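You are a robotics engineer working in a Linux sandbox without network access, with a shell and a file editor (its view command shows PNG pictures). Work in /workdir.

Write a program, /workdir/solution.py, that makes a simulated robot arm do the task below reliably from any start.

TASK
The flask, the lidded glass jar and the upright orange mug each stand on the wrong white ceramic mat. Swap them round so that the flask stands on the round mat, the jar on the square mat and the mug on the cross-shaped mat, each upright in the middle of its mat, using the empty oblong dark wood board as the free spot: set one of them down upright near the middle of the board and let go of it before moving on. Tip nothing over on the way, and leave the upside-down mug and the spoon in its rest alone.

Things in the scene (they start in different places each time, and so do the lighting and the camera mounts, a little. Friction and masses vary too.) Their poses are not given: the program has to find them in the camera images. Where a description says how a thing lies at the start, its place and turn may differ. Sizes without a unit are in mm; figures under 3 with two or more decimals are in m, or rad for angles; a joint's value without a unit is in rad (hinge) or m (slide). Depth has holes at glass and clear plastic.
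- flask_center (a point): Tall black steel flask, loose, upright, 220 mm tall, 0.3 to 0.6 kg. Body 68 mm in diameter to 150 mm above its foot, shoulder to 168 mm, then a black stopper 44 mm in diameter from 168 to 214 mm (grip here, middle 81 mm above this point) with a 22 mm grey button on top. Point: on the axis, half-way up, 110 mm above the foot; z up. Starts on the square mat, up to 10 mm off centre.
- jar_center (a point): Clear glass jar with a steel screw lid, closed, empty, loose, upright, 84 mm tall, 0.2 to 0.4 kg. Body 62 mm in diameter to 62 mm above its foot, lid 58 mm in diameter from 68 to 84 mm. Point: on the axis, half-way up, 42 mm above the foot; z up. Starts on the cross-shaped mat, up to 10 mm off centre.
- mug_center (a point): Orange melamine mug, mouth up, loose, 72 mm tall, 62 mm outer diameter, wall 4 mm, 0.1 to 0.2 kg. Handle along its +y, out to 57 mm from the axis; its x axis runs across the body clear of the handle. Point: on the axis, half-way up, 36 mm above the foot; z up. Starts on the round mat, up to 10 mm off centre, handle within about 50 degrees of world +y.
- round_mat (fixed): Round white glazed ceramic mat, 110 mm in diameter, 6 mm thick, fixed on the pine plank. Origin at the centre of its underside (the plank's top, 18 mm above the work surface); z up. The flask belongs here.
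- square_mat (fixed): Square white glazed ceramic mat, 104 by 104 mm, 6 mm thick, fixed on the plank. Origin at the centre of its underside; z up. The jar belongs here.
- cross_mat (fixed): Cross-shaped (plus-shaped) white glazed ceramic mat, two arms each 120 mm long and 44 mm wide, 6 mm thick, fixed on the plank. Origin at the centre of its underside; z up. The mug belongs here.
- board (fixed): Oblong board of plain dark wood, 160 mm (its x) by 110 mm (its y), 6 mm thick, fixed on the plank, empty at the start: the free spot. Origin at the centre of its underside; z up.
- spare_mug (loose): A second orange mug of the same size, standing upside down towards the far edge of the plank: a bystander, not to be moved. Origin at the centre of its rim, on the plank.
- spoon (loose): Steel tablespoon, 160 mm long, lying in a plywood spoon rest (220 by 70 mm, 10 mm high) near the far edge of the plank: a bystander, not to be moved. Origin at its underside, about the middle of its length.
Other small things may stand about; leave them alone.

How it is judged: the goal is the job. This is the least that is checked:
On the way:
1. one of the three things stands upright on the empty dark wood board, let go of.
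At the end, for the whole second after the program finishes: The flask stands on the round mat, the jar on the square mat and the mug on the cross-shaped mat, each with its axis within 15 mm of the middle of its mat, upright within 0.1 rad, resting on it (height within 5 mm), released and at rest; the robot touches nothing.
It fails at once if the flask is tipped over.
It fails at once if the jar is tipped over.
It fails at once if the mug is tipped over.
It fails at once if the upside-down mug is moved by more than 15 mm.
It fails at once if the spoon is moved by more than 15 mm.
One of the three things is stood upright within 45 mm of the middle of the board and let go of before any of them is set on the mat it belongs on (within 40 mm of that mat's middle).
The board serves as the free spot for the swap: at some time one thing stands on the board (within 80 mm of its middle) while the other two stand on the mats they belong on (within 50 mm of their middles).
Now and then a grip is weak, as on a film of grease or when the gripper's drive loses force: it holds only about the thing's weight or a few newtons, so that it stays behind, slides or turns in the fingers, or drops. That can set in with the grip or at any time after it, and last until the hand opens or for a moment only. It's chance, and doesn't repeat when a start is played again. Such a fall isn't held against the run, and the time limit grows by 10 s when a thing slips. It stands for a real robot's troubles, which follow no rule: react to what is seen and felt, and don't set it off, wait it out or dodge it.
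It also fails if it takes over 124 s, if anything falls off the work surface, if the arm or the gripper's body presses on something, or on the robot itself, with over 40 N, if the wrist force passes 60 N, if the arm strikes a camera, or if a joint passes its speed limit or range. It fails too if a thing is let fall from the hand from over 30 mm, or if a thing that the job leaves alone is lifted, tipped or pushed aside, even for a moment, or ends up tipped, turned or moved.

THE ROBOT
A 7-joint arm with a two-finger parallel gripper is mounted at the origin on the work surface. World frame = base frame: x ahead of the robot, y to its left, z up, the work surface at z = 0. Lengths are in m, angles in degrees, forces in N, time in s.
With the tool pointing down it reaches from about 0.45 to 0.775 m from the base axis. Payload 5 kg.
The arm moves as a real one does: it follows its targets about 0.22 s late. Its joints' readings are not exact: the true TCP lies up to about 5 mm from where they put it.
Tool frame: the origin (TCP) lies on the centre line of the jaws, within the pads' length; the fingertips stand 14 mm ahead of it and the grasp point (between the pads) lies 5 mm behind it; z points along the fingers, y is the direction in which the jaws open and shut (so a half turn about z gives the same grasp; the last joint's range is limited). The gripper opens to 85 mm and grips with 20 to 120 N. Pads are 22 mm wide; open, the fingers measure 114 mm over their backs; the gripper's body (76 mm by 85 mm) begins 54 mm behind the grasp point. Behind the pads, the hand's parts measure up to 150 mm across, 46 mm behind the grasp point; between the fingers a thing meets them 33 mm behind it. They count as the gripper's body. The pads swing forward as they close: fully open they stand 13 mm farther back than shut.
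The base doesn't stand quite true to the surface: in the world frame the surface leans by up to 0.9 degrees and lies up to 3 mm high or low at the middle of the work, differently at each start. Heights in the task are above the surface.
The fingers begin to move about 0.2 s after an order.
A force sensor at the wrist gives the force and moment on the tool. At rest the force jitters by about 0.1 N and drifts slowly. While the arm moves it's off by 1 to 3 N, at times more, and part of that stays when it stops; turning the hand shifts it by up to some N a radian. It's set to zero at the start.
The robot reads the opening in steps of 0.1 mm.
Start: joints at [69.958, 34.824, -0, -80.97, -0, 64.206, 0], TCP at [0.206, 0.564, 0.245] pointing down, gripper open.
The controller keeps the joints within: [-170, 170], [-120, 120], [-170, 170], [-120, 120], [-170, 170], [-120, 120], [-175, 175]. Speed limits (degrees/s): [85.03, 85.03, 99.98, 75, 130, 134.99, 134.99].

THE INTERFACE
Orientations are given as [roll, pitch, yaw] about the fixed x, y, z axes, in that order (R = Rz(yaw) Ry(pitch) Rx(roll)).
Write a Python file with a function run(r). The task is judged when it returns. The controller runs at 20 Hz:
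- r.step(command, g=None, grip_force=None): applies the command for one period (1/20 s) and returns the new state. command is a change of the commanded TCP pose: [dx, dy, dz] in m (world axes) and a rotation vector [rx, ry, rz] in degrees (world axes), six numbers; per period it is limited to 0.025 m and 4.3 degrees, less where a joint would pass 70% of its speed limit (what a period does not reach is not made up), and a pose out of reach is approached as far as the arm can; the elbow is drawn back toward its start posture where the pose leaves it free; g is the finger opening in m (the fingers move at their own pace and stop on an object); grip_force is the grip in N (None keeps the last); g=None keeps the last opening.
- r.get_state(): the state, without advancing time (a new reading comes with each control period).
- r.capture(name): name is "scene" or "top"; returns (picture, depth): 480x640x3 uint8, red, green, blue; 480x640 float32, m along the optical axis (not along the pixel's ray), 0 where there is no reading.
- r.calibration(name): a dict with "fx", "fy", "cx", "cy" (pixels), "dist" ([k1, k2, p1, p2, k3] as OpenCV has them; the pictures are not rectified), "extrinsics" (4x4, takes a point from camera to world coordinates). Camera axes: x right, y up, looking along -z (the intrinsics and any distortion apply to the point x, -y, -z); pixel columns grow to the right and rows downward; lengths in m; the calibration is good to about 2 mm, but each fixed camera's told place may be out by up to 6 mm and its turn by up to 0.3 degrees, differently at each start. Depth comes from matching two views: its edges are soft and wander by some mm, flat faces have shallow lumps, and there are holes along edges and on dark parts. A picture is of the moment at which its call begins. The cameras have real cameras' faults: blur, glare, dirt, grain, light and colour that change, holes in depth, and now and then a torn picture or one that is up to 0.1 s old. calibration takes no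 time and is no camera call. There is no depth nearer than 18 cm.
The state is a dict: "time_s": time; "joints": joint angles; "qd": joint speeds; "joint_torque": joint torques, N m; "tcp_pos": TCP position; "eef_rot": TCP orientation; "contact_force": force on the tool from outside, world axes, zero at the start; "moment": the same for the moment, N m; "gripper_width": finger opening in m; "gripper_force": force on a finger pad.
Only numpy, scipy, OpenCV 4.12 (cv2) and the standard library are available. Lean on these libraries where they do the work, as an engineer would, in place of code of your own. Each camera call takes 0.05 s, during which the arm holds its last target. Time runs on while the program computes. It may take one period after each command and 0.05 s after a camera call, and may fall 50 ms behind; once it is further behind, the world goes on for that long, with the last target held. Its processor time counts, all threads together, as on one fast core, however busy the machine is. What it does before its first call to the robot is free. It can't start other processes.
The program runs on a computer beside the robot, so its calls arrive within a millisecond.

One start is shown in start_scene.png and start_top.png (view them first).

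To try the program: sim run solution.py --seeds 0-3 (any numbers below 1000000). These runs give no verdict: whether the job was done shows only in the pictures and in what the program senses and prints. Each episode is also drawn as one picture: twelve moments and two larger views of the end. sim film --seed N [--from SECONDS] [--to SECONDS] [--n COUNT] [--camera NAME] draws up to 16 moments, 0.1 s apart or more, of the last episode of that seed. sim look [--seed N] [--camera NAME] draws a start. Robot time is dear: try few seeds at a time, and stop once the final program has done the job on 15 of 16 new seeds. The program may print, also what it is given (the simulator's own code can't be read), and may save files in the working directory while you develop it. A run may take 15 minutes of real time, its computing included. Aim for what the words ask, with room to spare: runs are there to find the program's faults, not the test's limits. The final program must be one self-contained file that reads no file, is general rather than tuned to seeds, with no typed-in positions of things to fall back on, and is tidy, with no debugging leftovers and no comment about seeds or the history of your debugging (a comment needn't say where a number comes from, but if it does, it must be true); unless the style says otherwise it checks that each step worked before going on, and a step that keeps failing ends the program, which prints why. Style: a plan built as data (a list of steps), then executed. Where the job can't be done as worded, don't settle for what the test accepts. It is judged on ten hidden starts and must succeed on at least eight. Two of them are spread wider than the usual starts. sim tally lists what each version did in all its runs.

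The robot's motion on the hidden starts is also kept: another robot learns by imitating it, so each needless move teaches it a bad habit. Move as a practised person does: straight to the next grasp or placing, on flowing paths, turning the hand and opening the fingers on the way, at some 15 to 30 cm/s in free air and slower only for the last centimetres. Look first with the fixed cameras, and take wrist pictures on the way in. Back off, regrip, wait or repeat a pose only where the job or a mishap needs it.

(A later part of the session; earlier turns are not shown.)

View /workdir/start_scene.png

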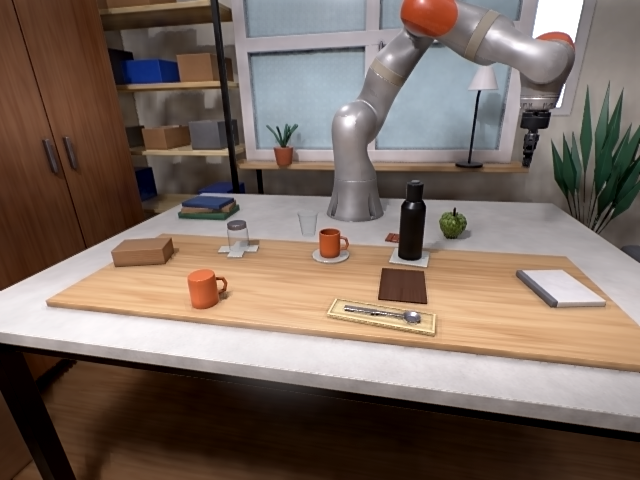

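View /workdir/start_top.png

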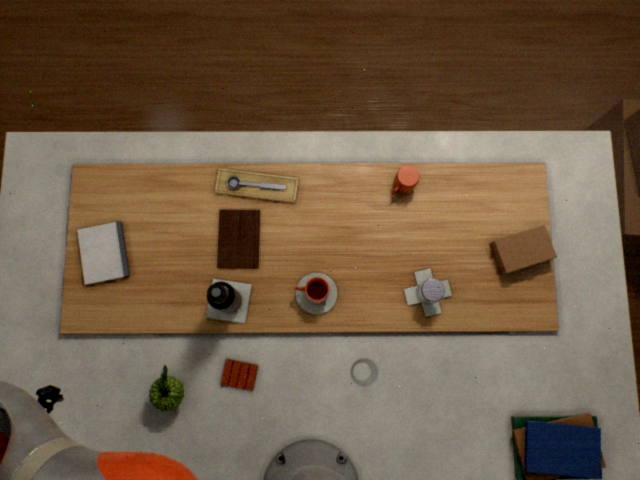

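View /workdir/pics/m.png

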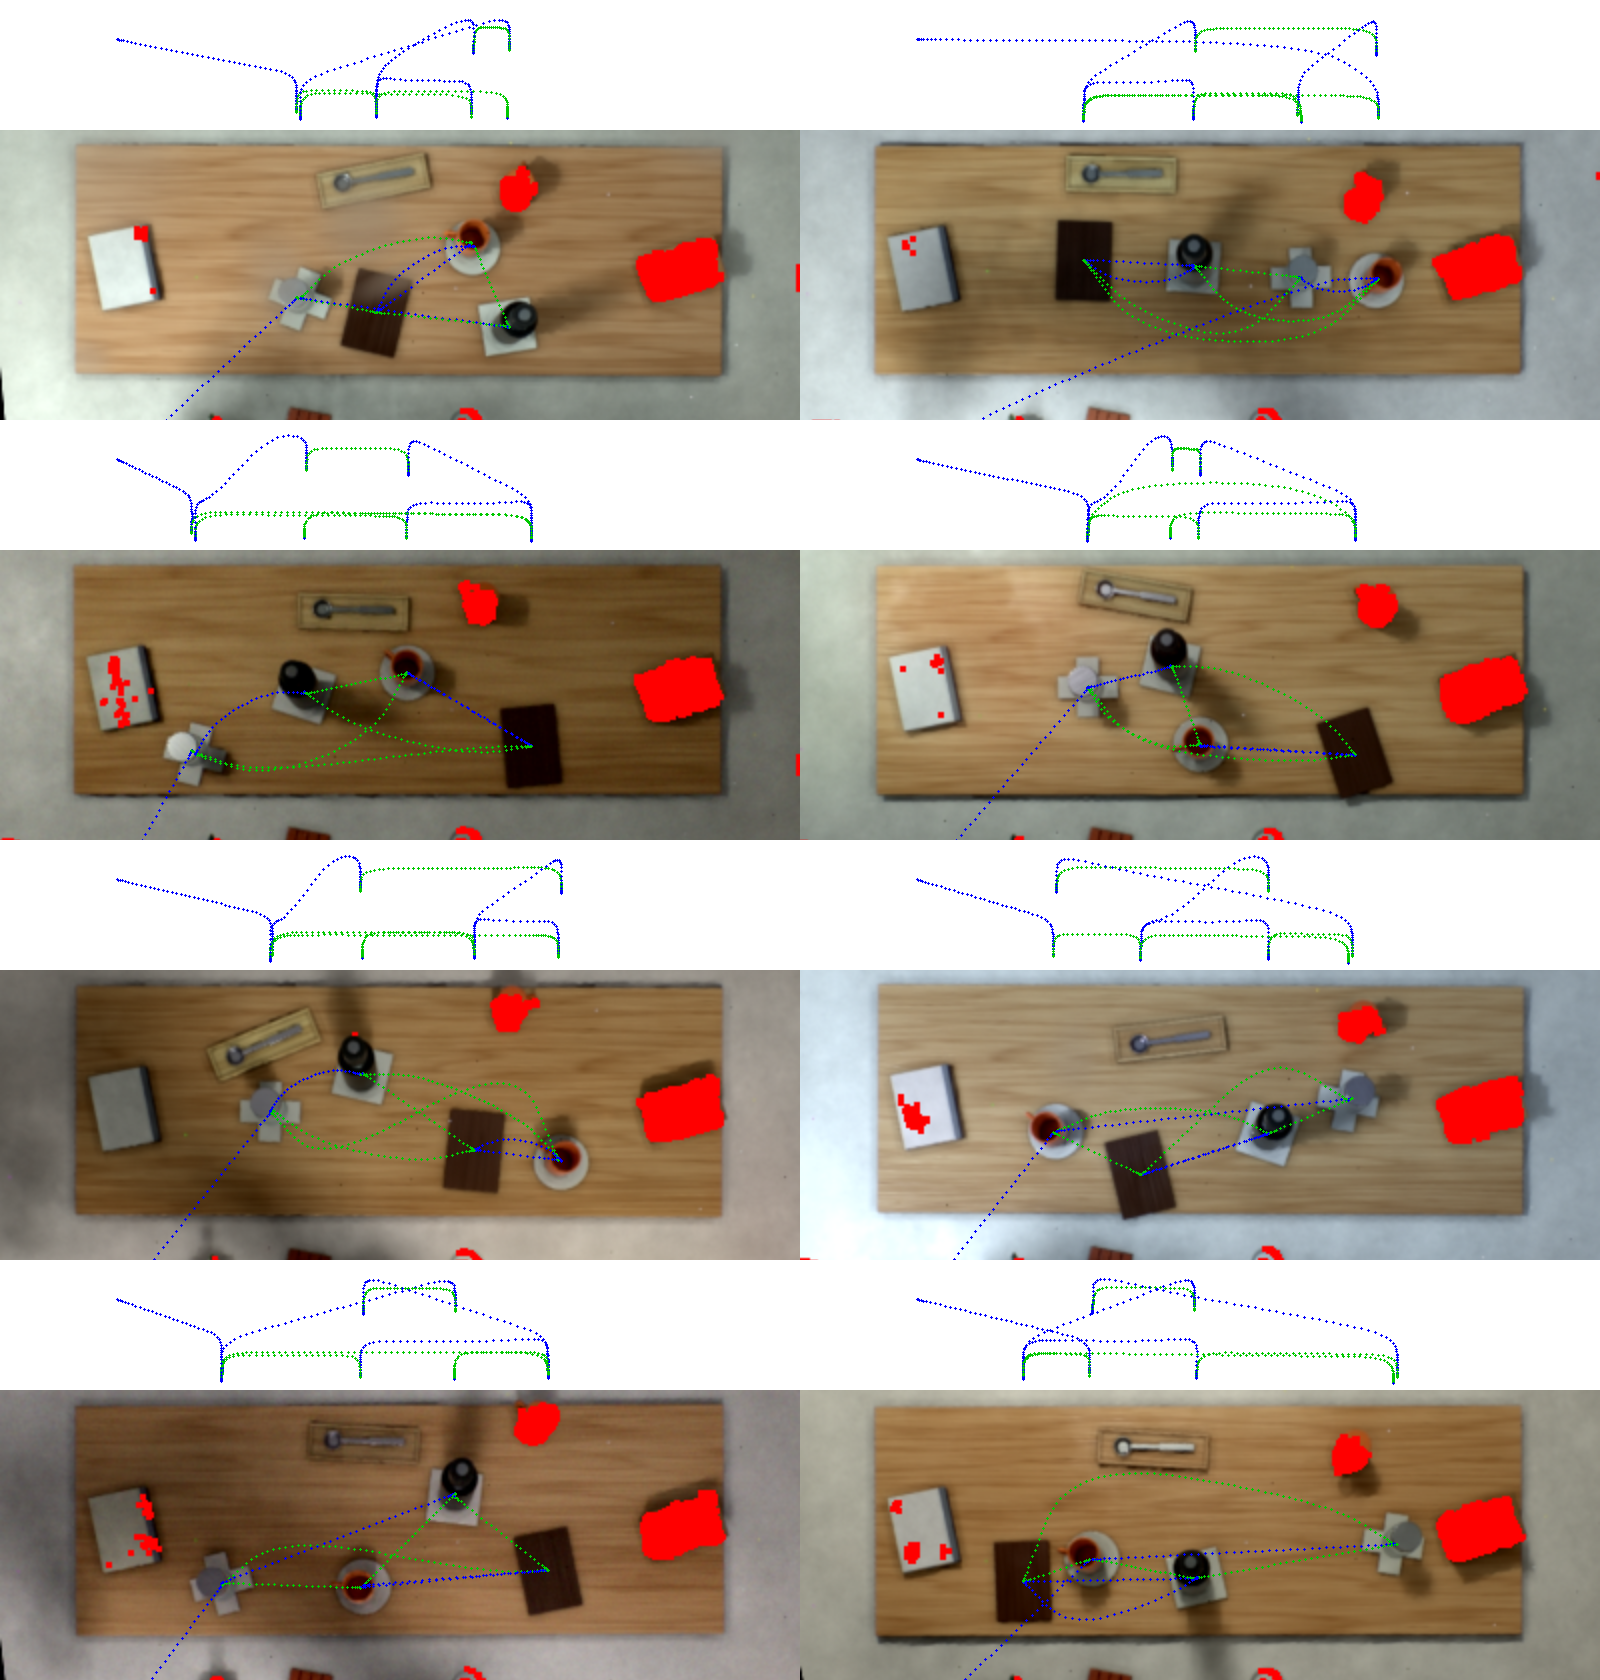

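```bash
cd /workdir; sim run dev.py --seeds 0-1
```

```text
seed 0: stopped at 6.37 s: the force at the wrist passed 60 N (6.37 s, 0.29 s of it while the program computed)
  peaks (forces smoothed over 0.04 s; joint_speed as a share of its limit): {'wrist_N': 60.68, 'joint_speed': 0.34}
  printed:
    0.54-4.09 pick jar board yaw 70->70 gap 126 w 61.1 F 24.6
    log 32913_3184_21119
seed 1: ran (39.22 s, 0.42 s of it while the program computed)
  peaks (forces smoothed over 0.04 s; joint_speed as a share of its limit): {'wrist_N': 51.3, 'joint_speed': 0.51}
  printed:
    0.57-5.84 pick mug board yaw 110->110 gap 53 w 62.2 F 23.2
    5.84-10.44 place mug board h -1.5
          see mug (array([ 0.5, -1.5]), '0.41/1.00') bias [0. 0.]
    10.44-13.89 pick flask round yaw 110->110 gap 88 w 43.2 F 30.6
    13.89-17.39 place flask round h 2.1
          see flask (array([3. , 2.5]), '0.54/0.88') bias [-0. -0.]
    17.39-20.94 pick jar square yaw 110->110 gap 73 w 61.0 F 25.9
    20.94-23.44 place jar square h -0.2
          see jar (array([ 0.5, -1.5]), '0.66/1.00') bias [1.3 0.5]
    23.44-26.69 pick mug cross yaw 125->125 gap 60 w 62.1 F 23.1
    26.69-30.29 place mug cross h 1.9
          see mug (array([-1. ,  1.5]), '0.42/1.00') bias [1.3 0.5]
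    30.29-31.79 inspect 
    Done. Off the middle: flask 4 mm, jar 2 mm, mug 2 mm.
    END t=31.8
    AUDIT flask [2. 3.] (0.68) jar [ 1.5 -2. ] (0.50) mug [1.  2.5] (0.52)
    log 33124_666_21165
seed 0 drawn, picture: /workdir/pics/film_11_0.png
seed 1 drawn, picture: /workdir/pics/film_11_1.png
2 run
```

```bash
cd /workdir; cat > lg.py <<'E'
import pickle,sys,numpy as np,glob
np.set_printoptions(precision=1,suppress=True,linewidth=200,formatter={'float':lambda x:'%7.1f'%x})
d=pickle.load(open(glob.glob('logs/'+sys.argv[1]+'*')[0],'rb'))
a=sys.argv[2:]
for t0,t1 in zip(a[::2],a[1::2]):
  for c,g,f,s,T in d['log']:
    if float(t0)<=s['time_s']<=float(t1): print('%.2f'%s['time_s'],s['tcp_pos']*1e3,'lead',(T-s['tcp_pos'])*1e3,'F',s['contact_force'],'M',s['moment']*100,'w %.1f gf %.1f'%(s['gripper_width']*1e3,s['gripper_force']),g if g is not None else '')
  print()
E
python3 lg.py 32913 3.2 4.9 5.5 7; python3 lg.py 33124 9.7 11 13.1 14.5 16.7 17.9 22.9 23.9
```

View /workdir/pics/film_11_1.png

```text
3.24 [  542.2   204.7   108.5] lead [   -0.1     0.1   -14.6] F [    0.1    -0.1     0.2] M [   -1.7    -0.5    -0.5] w 85.4 gf 0.0 
3.29 [  542.2   204.7   105.0] lead [   -0.1     0.1   -14.6] F [   -0.1     0.1    -0.2] M [   -0.4    -0.1    -0.2] w 85.4 gf 0.0 
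3.34 [  542.2   204.7   101.5] lead [   -0.1     0.1   -14.6] F [   -0.1    -0.3    -0.3] M [   -0.6    -0.0    -0.1] w 85.4 gf 0.0 
3.39 [  542.2   204.8    98.0] lead [   -0.1     0.1   -14.5] F [   -0.4    -0.1     0.2] M [   -0.7    -0.1     0.1] w 85.4 gf 0.0 
3.44 [  542.1   204.8    94.5] lead [   -0.1     0.1   -13.4] F [   -0.3     0.1     0.3] M [   -1.6     1.0    -0.1] w 85.4 gf 0.0 
3.49 [  542.1   204.8    91.1] lead [   -0.1     0.1   -10.7] F [   -0.3     0.6    -0.3] M [    0.5     0.7    -0.0] w 85.4 gf 0.0 
3.54 [  542.1   204.8    88.0] lead [   -0.0     0.1    -7.1] F [    0.0     0.1    -1.1] M [   -0.7    -0.6     0.0] w 85.4 gf 0.0 
3.59 [  542.0   204.8    85.5] lead [    0.0     0.1    -3.7] F [   -0.3     0.4    -0.9] M [   -0.5    -0.6    -0.2] w 85.4 gf 0.0 
3.64 [  542.0   204.8    83.9] lead [    0.0     0.0    -1.8] F [   -0.3    -0.2    -1.3] M [   -1.7    -1.2    -0.1] w 85.4 gf 0.0 
3.69 [  542.0   204.9    83.0] lead [    0.1     0.0    -0.9] F [   -0.2    -0.0    -0.6] M [   -0.6    -0.1    -0.1] w 85.4 gf 0.0 0.0
3.74 [  542.0   204.9    82.6] lead [    0.0     0.0    -0.5] F [   -0.3    -0.0    -0.5] M [   -0.8     0.2    -0.1] w 85.4 gf 0.0 
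3.79 [  542.0   204.9    82.3] lead [    0.0     0.0    -0.3] F [   -0.1     0.0    -0.3] M [   -1.0    -0.5    -0.1] w 85.4 gf 0.0 
3.84 [  542.0   204.9    82.2] lead [    0.0     0.0    -0.1] F [   -0.2    -0.0    -0.3] M [   -1.0    -0.6     0.0] w 85.4 gf 0.0 
3.89 [  542.1   204.9    82.2] lead [    0.0     0.0    -0.1] F [   -0.1     0.1    -0.3] M [   -1.1    -0.3     0.2] w 79.9 gf 0.0 
3.94 [  542.1   204.9    82.1] lead [    0.0     0.0    -0.0] F [   -0.2     0.1    -0.3] M [   -1.0    -0.1     0.2] w 73.2 gf 0.0 
3.99 [  542.2   204.9    82.2] lead [   -0.1     0.0    -0.1] F [   -0.2     0.2    -0.3] M [   -1.2    -0.3     0.1] w 66.3 gf 0.0 
4.04 [  542.1   204.9    82.3] lead [   -0.1    -0.0    -0.2] F [   -1.9     0.1    19.2] M [  -26.4    62.1    -1.0] w 61.1 gf 23.3 
4.09 [  542.2   204.9    82.4] lead [   -0.1    -0.1    -0.3] F [   -2.3    -0.2    11.1] M [  -17.2    49.7     0.1] w 61.1 gf 24.6 
4.14 [  542.2   204.9    82.4] lead [   -0.1    -0.1     2.4] F [   -2.5    -0.5    11.3] M [  -17.9    51.2    -1.0] w 61.1 gf 24.6 
4.19 [  542.1   204.9    82.5] lead [   -0.1    -0.1     5.1] F [   -1.0    -0.0     3.8] M [   -5.0    20.2    -0.2] w 61.0 gf 26.1 
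4.24 [  542.0   204.9    83.0] lead [    0.1    -0.1    11.0] F [   -0.2    -0.0    -3.2] M [   -0.1    -0.1    -0.2] w 60.9 gf 27.8 
4.29 [  541.9   204.8    84.4] lead [    0.2    -0.1    18.2] F [   -0.3     0.2    -4.2] M [    0.6    -1.7    -0.4] w 60.9 gf 27.8 
4.34 [  541.9   204.8    87.2] lead [    0.2    -0.4    25.3] F [   -0.5    -0.1    -4.8] M [    0.7     0.0    -0.1] w 60.9 gf 27.8 
4.39 [  541.9   204.7    91.7] lead [    0.0    -1.5    30.1] F [   -0.6     0.5    -4.5] M [    1.2    -1.2     0.0] w 60.9 gf 27.8 
4.44 [  541.9   204.6    97.8] lead [   -0.5    -4.0    30.8] F [    0.1     0.1    -3.9] M [    1.8    -1.4     0.3] w 60.9 gf 27.8 
4.49 [  542.0   204.2   104.9] lead [   -1.3    -8.0    27.5] F [    0.1     1.1    -3.1] M [    4.9    -2.8     0.2] w 60.9 gf 27.8 
4.54 [  541.9   203.2   112.1] lead [   -2.4   -13.1    21.8] F [    0.4     1.7    -2.3] M [    8.0    -2.7    -0.4] w 60.9 gf 27.8 
4.59 [  541.7   201.1   118.5] lead [   -3.6   -19.0    15.5] F [    0.4     1.3    -1.9] M [    9.4    -2.4     0.1] w 60.9 gf 27.8 
4.64 [  541.1   197.9   123.6] lead [   -4.8   -25.7     9.6] F [    0.6     1.4    -1.4] M [    9.9    -3.4     0.6] w 60.9 gf 27.8 
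4.69 [  540.3   193.1   127.2] lead [   -6.2   -33.0     5.0] F [   -0.1     1.1    -1.1] M [   12.3    -3.6    -0.3] w 60.9 gf 27.8 
4.74 [  539.2   186.8   129.4] lead [   -7.6   -39.9     2.2] F [    0.2     1.3    -1.6] M [   11.9    -3.1    -0.2] w 60.9 gf 27.8 
4.79 [  537.8   178.7   130.5] lead [   -8.6   -45.0     0.9] F [   -0.2     1.6    -2.4] M [   12.5    -1.3    -0.6] w 60.9 gf 27.8 
4.84 [  536.1   169.0   131.0] lead [   -9.3   -48.1     0.3] F [    0.0     1.1    -2.3] M [    8.6    -2.9    -0.0] w 60.9 gf 27.8 
4.89 [  534.2   158.0   131.2] lead [   -9.6   -49.5    -0.0] F [    0.2     0.8    -2.2] M [    7.2    -2.0    -0.9] w 60.9 gf 27.8 

5.54 [  513.4    46.7   111.0] lead [   -0.7    -2.1   -17.4] F [   -0.2    -0.6    -2.7] M [   -4.8    -0.7     0.2] w 60.9 gf 27.9 
5.59 [  513.1    45.7   106.3] lead [   -0.4    -1.0   -15.1] F [   -0.9    -0.0    -2.8] M [   -2.6     0.1     0.4] w 60.9 gf 27.9 
5.64 [  512.9    45.2   102.2] lead [   -0.2    -0.5   -12.9] F [   -0.6    -0.1    -3.2] M [   -1.0    -1.1     0.3] w 60.9 gf 27.9 
5.69 [  512.8    45.0    98.6] lead [   -0.1    -0.2   -11.0] F [   -0.1    -0.1    -2.7] M [   -0.9    -0.6     0.2] w 60.9 gf 27.9 
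5.74 [  512.7    44.9    95.5] lead [   -0.0    -0.1    -9.3] F [    0.2    -0.1    -2.5] M [    0.4    -0.7    -0.7] w 60.9 gf 27.9 
5.79 [  512.7    44.8    92.9] lead [    0.0    -0.0    -7.8] F [    0.0    -0.3    -2.7] M [    0.6    -1.9    -0.4] w 60.9 gf 27.9 
5.84 [  512.7    44.8    90.7] lead [    0.0     0.0    -6.6] F [    0.3    -0.0    -3.1] M [    0.7    -1.9     0.0] w 60.9 gf 27.9 
5.89 [  512.7    44.8    88.9] lead [    0.1     0.0    -5.5] F [   -0.0    -0.3    -2.7] M [    0.7    -2.6     0.6] w 60.9 gf 27.9 
5.94 [  512.6    44.8    87.3] lead [    0.1     0.0    -4.7] F [    0.2    -0.0    -2.9] M [   -0.3    -1.7     0.3] w 60.9 gf 27.9 
5.99 [  512.6    44.8    86.0] lead [    0.1     0.0    -4.1] F [    0.2     0.5    -2.7] M [    0.9    -1.7    -0.8] w 60.9 gf 27.9 
6.04 [  512.6    44.8    84.8] lead [    0.1     0.0    -3.7] F [    0.0     0.1    -2.6] M [    0.6    -1.6    -0.7] w 60.9 gf 27.9 
6.09 [  512.6    44.8    83.8] lead [    0.1     0.0    -3.5] F [    0.1     0.4    -3.0] M [    2.1    -1.8    -0.5] w 60.9 gf 27.9 
6.14 [  512.6    44.8    82.9] lead [    0.1     0.0    -3.4] F [   -0.2     0.3    -2.7] M [    1.3    -1.5    -0.1] w 60.9 gf 27.9 
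6.19 [  512.6    44.8    82.1] lead [    0.1     0.0    -3.3] F [   -0.1     0.0    -2.8] M [    0.2    -1.7     0.4] w 60.9 gf 27.9 
6.24 [  512.6    44.8    81.3] lead [    0.1     0.0    -3.3] F [   -0.3     0.2    -2.7] M [    0.0    -2.2     0.1] w 60.9 gf 27.9 
6.29 [  512.7    44.9    80.7] lead [    0.0     0.0    -3.6] F [   -9.3    -0.5    39.6] M [  -29.6   206.0    -3.1] w 60.9 gf 31.4 
6.34 [  512.7    44.9    80.5] lead [   -0.1    -0.0     0.8] F [  -16.0    -0.7    65.3] M [  -30.1   376.0    -2.4] w 61.0 gf 33.6 

9.74 [  617.5   230.1    82.5] lead [    0.2     0.2    -7.5] F [    0.6     0.6    -1.5] M [    1.7    -2.3    -0.2] w 62.2 gf 24.5 
9.79 [  617.6   230.2    80.4] lead [    0.1     0.1    -6.3] F [    0.1     0.2    -1.6] M [    0.9    -1.6    -0.4] w 62.2 gf 24.5 
9.84 [  617.6   230.2    78.6] lead [    0.1     0.1    -5.3] F [    0.3     0.5    -1.7] M [    1.1    -1.6    -0.0] w 62.2 gf 24.5 
9.89 [  617.6   230.3    77.1] lead [    0.1     0.1    -4.5] F [    0.3     0.5    -2.1] M [    0.5    -1.3    -0.2] w 62.2 gf 24.5 
9.94 [  617.6   230.3    75.8] lead [    0.1     0.1    -4.0] F [    0.1     0.6    -2.1] M [    0.4    -1.9     0.3] w 62.2 gf 24.5 
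9.99 [  617.6   230.3    74.7] lead [    0.1     0.0    -3.6] F [    0.1     0.5    -2.2] M [    0.4    -1.7    -0.3] w 62.2 gf 24.5 
10.04 [  617.6   230.3    73.8] lead [    0.0     0.0    -3.4] F [    0.7     0.3    -1.7] M [    0.1    -1.2    -1.4] w 62.2 gf 24.5 
10.09 [  617.6   230.3    72.9] lead [    0.0     0.0    -3.4] F [    0.7     0.6    -1.7] M [    1.1    -1.2    -0.7] w 62.2 gf 24.5 
10.14 [  617.6   230.3    72.0] lead [    0.0     0.0    -3.3] F [    0.7     0.3    -1.5] M [    1.2    -1.8    -0.7] w 62.2 gf 24.5 
10.19 [  617.6   230.3    71.2] lead [    0.0     0.0    -3.3] F [    0.7     0.9    -1.5] M [    1.3    -1.5    -0.7] w 62.2 gf 24.5 
10.24 [  617.6   230.3    70.4] lead [    0.0     0.0    -3.3] F [    0.6     0.5    -1.5] M [    0.6    -1.3    -0.8] w 62.2 gf 24.5 
10.29 [  617.6   230.3    69.6] lead [    0.0     0.0    -3.3] F [    0.9     0.4    -1.7] M [    0.6    -0.9    -0.6] w 62.2 gf 24.5 
10.34 [  617.6   230.3    68.8] lead [    0.0     0.0    -3.3] F [    0.3    -1.9     8.8] M [  -50.4     1.0    -1.8] w 62.2 gf 25.3 
10.39 [  617.7   230.3    68.5] lead [   -0.1     0.0     0.8] F [   -7.2    -3.3    30.9] M [  -79.4   147.7    -3.8] w 62.2 gf 26.6 
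10.44 [  617.9   230.3    68.5] lead [   -0.3    -0.0     0.8] F [   -7.6    -3.5    34.1] M [  -89.0   165.5    -4.5] w 62.2 gf 26.8 0.085
10.49 [  617.9   230.3    68.6] lead [   -0.3    -0.0     0.7] F [   -4.2    -2.1    19.6] M [  -53.8    94.8    -1.9] w 62.2 gf 25.8 0.085
10.54 [  617.8   230.3    68.7] lead [   -0.3    -0.0     0.5] F [   -1.0    -0.8     9.2] M [  -20.9    28.2    -0.4] w 62.2 gf 25.2 0.085
10.59 [  617.8   230.3    68.8] lead [   -0.2    -0.0     0.5] F [    1.1     0.8     2.4] M [   10.8   -13.1    -1.7] w 62.2 gf 24.8 0.085
10.64 [  617.7   230.3    68.9] lead [   -0.1    -0.0     0.4] F [    0.5     0.5    -0.0] M [   -0.7    -0.6    -1.3] w 67.9 gf 0.0 0.085
10.69 [  617.6   230.3    69.0] lead [   -0.0    -0.0     0.3] F [    0.5     0.5     0.0] M [   -0.1    -1.8    -1.2] w 74.8 gf 0.0 0.085
10.74 [  617.6   230.3    69.1] lead [   -0.0    -0.0     0.2] F [    0.7     0.6     0.1] M [   -0.3    -1.1    -1.3] w 81.3 gf 0.0 0.085
10.79 [  617.6   230.3    69.2] lead [    0.0    -0.0     2.9] F [    0.7     0.5     0.3] M [    0.0    -2.1    -1.4] w 84.8 gf 0.0 
10.84 [  617.6   230.3    69.3] lead [    0.1    -0.0     5.5] F [    0.5     0.6    -0.4] M [   -0.1    -2.2    -1.5] w 84.9 gf 0.0 
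10.89 [  617.5   230.3    70.1] lead [    0.2    -0.0    11.1] F [    0.6     0.8    -0.6] M [   -0.1    -0.6    -1.3] w 84.9 gf 0.0 
10.94 [  617.5   230.3    71.6] lead [    0.3    -0.0    18.2] F [    0.5     0.9    -0.7] M [   -0.8    -1.2    -1.7] w 84.9 gf 0.0 
10.99 [  617.5   230.2    74.4] lead [    0.4    -0.0    25.9] F [    0.7     0.4    -1.3] M [   -0.7    -1.0    -0.7] w 84.9 gf 0.0 

13.14 [  603.1     7.5   232.8] lead [   -0.2     0.0   -13.8] F [    0.4     1.1     0.5] M [   -0.3    -1.6    -1.0] w 84.9 gf 0.0 
13.19 [  603.1     7.5   229.4] lead [   -0.2     0.0   -11.6] F [    0.1     0.8     0.1] M [   -0.2    -1.9    -0.2] w 84.9 gf 0.0 
13.24 [  603.0     7.5   226.1] lead [   -0.1     0.0    -8.2] F [    0.9     0.8    -0.4] M [   -0.1    -1.5    -1.5] w 84.9 gf 0.0 
13.29 [  603.0     7.5   223.4] lead [   -0.0     0.0    -4.7] F [    0.7     1.0    -0.5] M [   -0.3    -1.9    -1.2] w 84.9 gf 0.0 
13.34 [  602.9     7.5   221.5] lead [    0.0     0.0    -2.4] F [    0.8     0.6    -0.7] M [   -0.1    -2.0    -0.6] w 84.9 gf 0.0 
13.39 [  602.9     7.5   220.4] lead [    0.0     0.0    -1.1] F [    0.4     0.7    -0.4] M [   -0.3    -1.0    -0.8] w 84.9 gf 0.0 0.0
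13.54 [  602.9     7.5   219.5] lead [    0.0     0.0    -0.2] F [    0.6     0.8     0.2] M [    0.3    -1.6    -1.4] w 84.9 gf 0.0 
13.59 [  602.9     7.5   219.4] lead [    0.0    -0.0    -0.1] F [    0.7     0.6     0.3] M [    0.5    -1.7    -1.1] w 79.5 gf 0.0 
13.64 [  602.9     7.5   219.4] lead [    0.0     0.0    -0.1] F [    0.6     0.7     0.1] M [    0.1    -1.6    -0.9] w 72.7 gf 0.0 
13.69 [  602.9     7.5   219.3] lead [    0.0     0.0    -0.0] F [    0.6     0.7     0.2] M [    0.1    -1.5    -1.2] w 65.8 gf 0.0 
13.74 [  602.9     7.5   219.3] lead [    0.0    -0.0    -0.0] F [    0.7     0.6     0.3] M [   -0.5    -1.4    -0.7] w 58.6 gf 0.0 
13.79 [  602.9     7.5   219.3] lead [    0.0     0.0    -0.0] F [    0.7     0.8     0.1] M [    0.2    -1.4    -1.0] w 51.2 gf 0.0 
13.84 [  603.0     7.5   219.3] lead [   -0.0    -0.0    -0.0] F [   -3.6    -0.1     9.2] M [  -10.2    18.4    -0.3] w 43.4 gf 11.9 
13.89 [  603.1     7.5   219.5] lead [   -0.1    -0.0    -0.2] F [    1.5     1.1     3.0] M [    2.1    -9.6    -0.9] w 43.2 gf 30.6 
13.94 [  603.1     7.5   219.5] lead [   -0.1    -0.0     2.6] F [    1.2     1.1     3.2] M [    2.8    -9.4    -0.8] w 43.2 gf 30.7 
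13.99 [  603.0     7.5   219.6] lead [   -0.0    -0.0     5.3] F [    1.2     0.9    -3.0] M [    4.3   -10.1    -1.0] w 43.2 gf 30.8 
14.04 [  602.8     7.5   220.0] lead [    0.2    -0.0    11.1] F [    0.3     0.6    -5.2] M [    2.3     1.7    -0.3] w 43.2 gf 31.1 
14.09 [  602.7     7.5   221.5] lead [    0.4    -0.1    18.1] F [    0.4     0.8    -5.7] M [    2.2     0.2    -0.4] w 43.2 gf 31.1 
14.14 [  602.7     7.5   224.3] lead [    0.3    -0.2    24.3] F [    0.3     0.7    -6.1] M [    1.7     0.3    -0.7] w 43.2 gf 31.1 
14.19 [  602.8     7.5   228.7] lead [   -0.9    -1.2    27.3] F [    1.2     0.3    -5.2] M [    2.8    -0.5    -1.5] w 43.2 gf 31.1 
14.24 [  602.8     7.4   234.4] lead [   -3.8    -3.5    26.5] F [    0.5     0.8    -4.7] M [    4.9    -3.4    -0.9] w 43.2 gf 31.1 
14.29 [  602.5     7.0   240.8] lead [   -8.6    -7.4    23.3] F [    0.9     1.5    -4.1] M [    7.7    -7.1    -0.2] w 43.2 gf 31.1 
14.34 [  601.5     6.0   247.0] lead [  -14.7   -12.4    19.7] F [    1.1     1.4    -3.4] M [   11.3   -12.3    -0.7] w 43.2 gf 31.1 
14.39 [  599.3     4.1   252.4] lead [  -20.7   -17.5    16.4] F [    1.5     1.7    -3.6] M [   14.6   -13.3    -0.5] w 43.2 gf 31.2 
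14.44 [  595.7     1.0   257.1] lead [  -25.7   -21.5    12.8] F [    1.5     2.3    -4.5] M [   14.1   -14.8    -0.6] w 43.2 gf 31.2 
14.49 [  590.7    -3.3   260.9] lead [  -28.8   -24.0     9.3] F [    1.5     2.4    -4.1] M [   12.2   -12.8    -0.6] w 43.2 gf 31.2 

16.74 [  578.7  -354.3   241.5] lead [    1.1    -1.3   -13.5] F [    0.9     0.6    -4.9] M [   -4.2    -5.9    -0.5] w 43.2 gf 31.2 
16.79 [  579.2  -354.8   237.7] lead [    0.6    -0.7   -11.5] F [    0.5     0.3    -5.1] M [   -0.9    -3.2    -1.1] w 43.2 gf 31.2 
16.84 [  579.5  -355.1   234.5] lead [    0.3    -0.4    -9.7] F [    0.8     0.7    -5.4] M [    0.5    -1.7    -0.7] w 43.2 gf 31.2 
16.89 [  579.6  -355.3   231.7] lead [    0.2    -0.3    -8.2] F [    0.8     0.5    -5.0] M [    1.0    -0.9    -0.8] w 43.2 gf 31.2 
16.94 [  579.6  -355.4   229.4] lead [    0.2    -0.2    -6.9] F [    0.5     0.6    -4.4] M [    1.3    -1.6    -0.8] w 43.2 gf 31.2 
16.99 [  579.7  -355.4   227.4] lead [    0.1    -0.1    -5.8] F [    0.1     0.5    -4.6] M [    1.4    -0.8    -0.5] w 43.2 gf 31.2 
17.04 [  579.7  -355.4   225.7] lead [    0.1    -0.1    -4.8] F [    0.3     0.4    -4.7] M [    1.4    -0.9    -1.2] w 43.2 gf 31.2 
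17.09 [  579.7  -355.4   224.3] lead [    0.1    -0.1    -4.1] F [    0.3     0.5    -4.9] M [    1.5    -1.0    -0.9] w 43.2 gf 31.2 
17.14 [  579.7  -355.4   223.0] lead [    0.1    -0.1    -3.6] F [    0.2     0.8    -4.7] M [    2.1    -0.6    -1.1] w 43.2 gf 31.2 
17.19 [  579.7  -355.5   222.0] lead [    0.1    -0.1    -3.4] F [    0.3     1.2    -5.0] M [    1.6    -0.4    -0.9] w 43.2 gf 31.2 
17.24 [  579.7  -355.5   221.1] lead [    0.1    -0.1    -3.2] F [    0.4     0.7    -4.9] M [    1.4    -0.6    -1.0] w 43.2 gf 31.2 
17.29 [  579.7  -355.5   220.2] lead [    0.1    -0.1    -3.2] F [    1.1     2.5    10.4] M [   30.4   -10.2    -0.7] w 43.2 gf 32.8 
17.34 [  579.9  -355.5   220.0] lead [   -0.3     0.1     0.7] F [   -0.5     3.2    21.6] M [   32.2    61.8    -3.9] w 43.2 gf 33.5 
17.39 [  580.1  -355.6   220.0] lead [   -0.4     0.1     0.7] F [   -1.2     3.5    24.3] M [   33.9    93.9    -5.8] w 43.2 gf 33.8 0.085
17.44 [  580.0  -355.6   220.1] lead [   -0.3     0.1     0.6] F [   -0.9     2.6    14.7] M [   23.0    69.1    -5.0] w 43.2 gf 32.8 0.085
17.49 [  579.9  -355.5   220.2] lead [   -0.2     0.1     0.5] F [   -0.2     1.8     7.6] M [   14.6    45.9    -4.3] w 43.2 gf 32.2 0.085
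17.54 [  579.8  -355.5   220.3] lead [   -0.1     0.0     0.4] F [   -0.1     1.4     2.8] M [    9.1    26.8    -2.5] w 43.2 gf 31.8 0.085
17.59 [  579.7  -355.5   220.3] lead [   -0.0     0.0     0.4] F [    0.4     0.8    -0.1] M [    0.2    -1.3    -0.9] w 49.1 gf 0.0 0.085
17.64 [  579.7  -355.5   220.4] lead [   -0.0     0.0     0.3] F [    0.4     0.7    -0.1] M [   -1.1    -1.4    -0.2] w 56.4 gf 0.0 0.085
17.69 [  579.7  -355.5   220.5] lead [   -0.0     0.0     0.2] F [    0.5     0.9    -0.2] M [   -0.8    -1.4    -0.8] w 63.6 gf 0.0 0.085
17.74 [  579.7  -355.5   220.6] lead [   -0.0     0.0     0.1] F [    0.5     0.9    -0.1] M [   -1.1    -1.5    -0.9] w 70.7 gf 0.0 0.085
17.79 [  579.7  -355.5   220.6] lead [   -0.0     0.0     0.1] F [    0.5     0.8    -0.1] M [   -0.4    -1.9    -0.6] w 77.4 gf 0.0 0.085
17.84 [  579.7  -355.5   220.7] lead [   -0.0     0.0     0.1] F [    0.4     0.9     0.2] M [   -0.5    -1.0    -1.2] w 83.7 gf 0.0 0.085
17.89 [  579.7  -355.5   220.7] lead [    0.0    -0.0     2.8] F [    0.4     0.8     0.1] M [   -0.4    -1.1    -0.8] w 84.9 gf 0.0 

22.94 [  604.9    10.3    82.9] lead [    0.1     0.0    -4.7] F [    0.6     1.0    -2.3] M [    1.4    -0.9    -1.3] w 60.9 gf 27.7 
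22.99 [  604.8    10.3    81.6] lead [    0.1     0.0    -4.1] F [    0.5     0.7    -2.3] M [    1.1    -0.7    -0.6] w 60.9 gf 27.7 
23.04 [  604.8    10.3    80.4] lead [    0.1     0.0    -3.7] F [    0.1     0.8    -2.4] M [    0.9    -0.9    -0.0] w 60.9 gf 27.7 
23.09 [  604.8    10.3    79.5] lead [    0.1     0.0    -3.5] F [    0.2     1.2    -2.6] M [    1.6    -1.0    -1.1] w 60.9 gf 27.7 
23.14 [  604.8    10.3    78.6] lead [    0.1     0.0    -3.4] F [    0.3     0.7    -2.3] M [    1.5    -1.1    -1.2] w 60.9 gf 27.7 
23.19 [  604.8    10.3    77.7] lead [    0.1     0.0    -3.3] F [    0.6     0.8    -2.4] M [    0.8    -1.6    -0.7] w 60.9 gf 27.7 
23.24 [  604.8    10.3    76.9] lead [    0.1     0.0    -3.3] F [    0.6     0.6    -2.3] M [    0.9    -1.5    -0.7] w 60.9 gf 27.7 
23.29 [  604.8    10.3    76.1] lead [    0.1     0.0    -3.3] F [    0.6     0.6    -2.0] M [    1.7    -1.4    -0.6] w 60.9 gf 27.7 
23.34 [  605.0    10.3    75.5] lead [   -0.1     0.0    -3.6] F [   -4.7     0.4    26.7] M [  -14.6    86.9    -3.5] w 60.9 gf 30.2 
23.39 [  605.3    10.3    75.4] lead [   -0.3    -0.0     0.7] F [   -6.7     0.4    44.5] M [  -30.6   157.6    -5.6] w 60.9 gf 31.8 
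23.44 [  605.6    10.3    75.3] lead [   -0.6    -0.0     0.7] F [   -6.8     0.5    46.9] M [  -35.0   172.8    -5.8] w 60.9 gf 32.0 0.085
23.49 [  605.6    10.3    75.5] lead [   -0.6    -0.0     0.5] F [   -3.6     0.4    29.8] M [  -20.8    95.9    -3.6] w 60.9 gf 30.5 0.085
23.54 [  605.5    10.3    75.6] lead [   -0.6    -0.0     0.4] F [    0.3     0.7    16.1] M [  -11.9     6.4    -1.1] w 60.9 gf 29.3 0.085
23.59 [  605.5    10.3    75.7] lead [   -0.5     0.0     0.3] F [    2.1     0.7     7.1] M [   -3.9   -35.3    -0.4] w 60.9 gf 28.5 0.085
23.64 [  605.1    10.3    75.6] lead [   -0.1    -0.0     0.4] F [    0.1     0.6    -0.1] M [   -0.7    -0.3    -1.8] w 66.7 gf 0.0 0.085
23.69 [  605.0    10.3    75.7] lead [   -0.0    -0.0     0.3] F [    0.6     0.7    -0.0] M [   -0.5    -0.9    -0.9] w 73.6 gf 0.0 0.085
23.74 [  605.0    10.3    75.8] lead [   -0.0    -0.0     0.2] F [    0.5     0.6     0.0] M [   -0.2    -2.0    -1.1] w 80.2 gf 0.0 0.085
23.79 [  605.0    10.3    75.9] lead [    0.0    -0.0     2.9] F [    0.6     0.6     0.2] M [   -0.8    -2.1    -0.5] w 84.7 gf 0.0 
23.84 [  604.9    10.3    76.1] lead [    0.1    -0.0     5.5] F [    0.6     0.4    -0.4] M [   -0.4    -1.4    -1.9] w 84.9 gf 0.0 
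23.89 [  604.9    10.3    76.8] lead [    0.2    -0.0    11.1] F [    0.6     0.6    -0.6] M [   -0.5    -2.1    -0.9] w 84.9 gf 0.0
```

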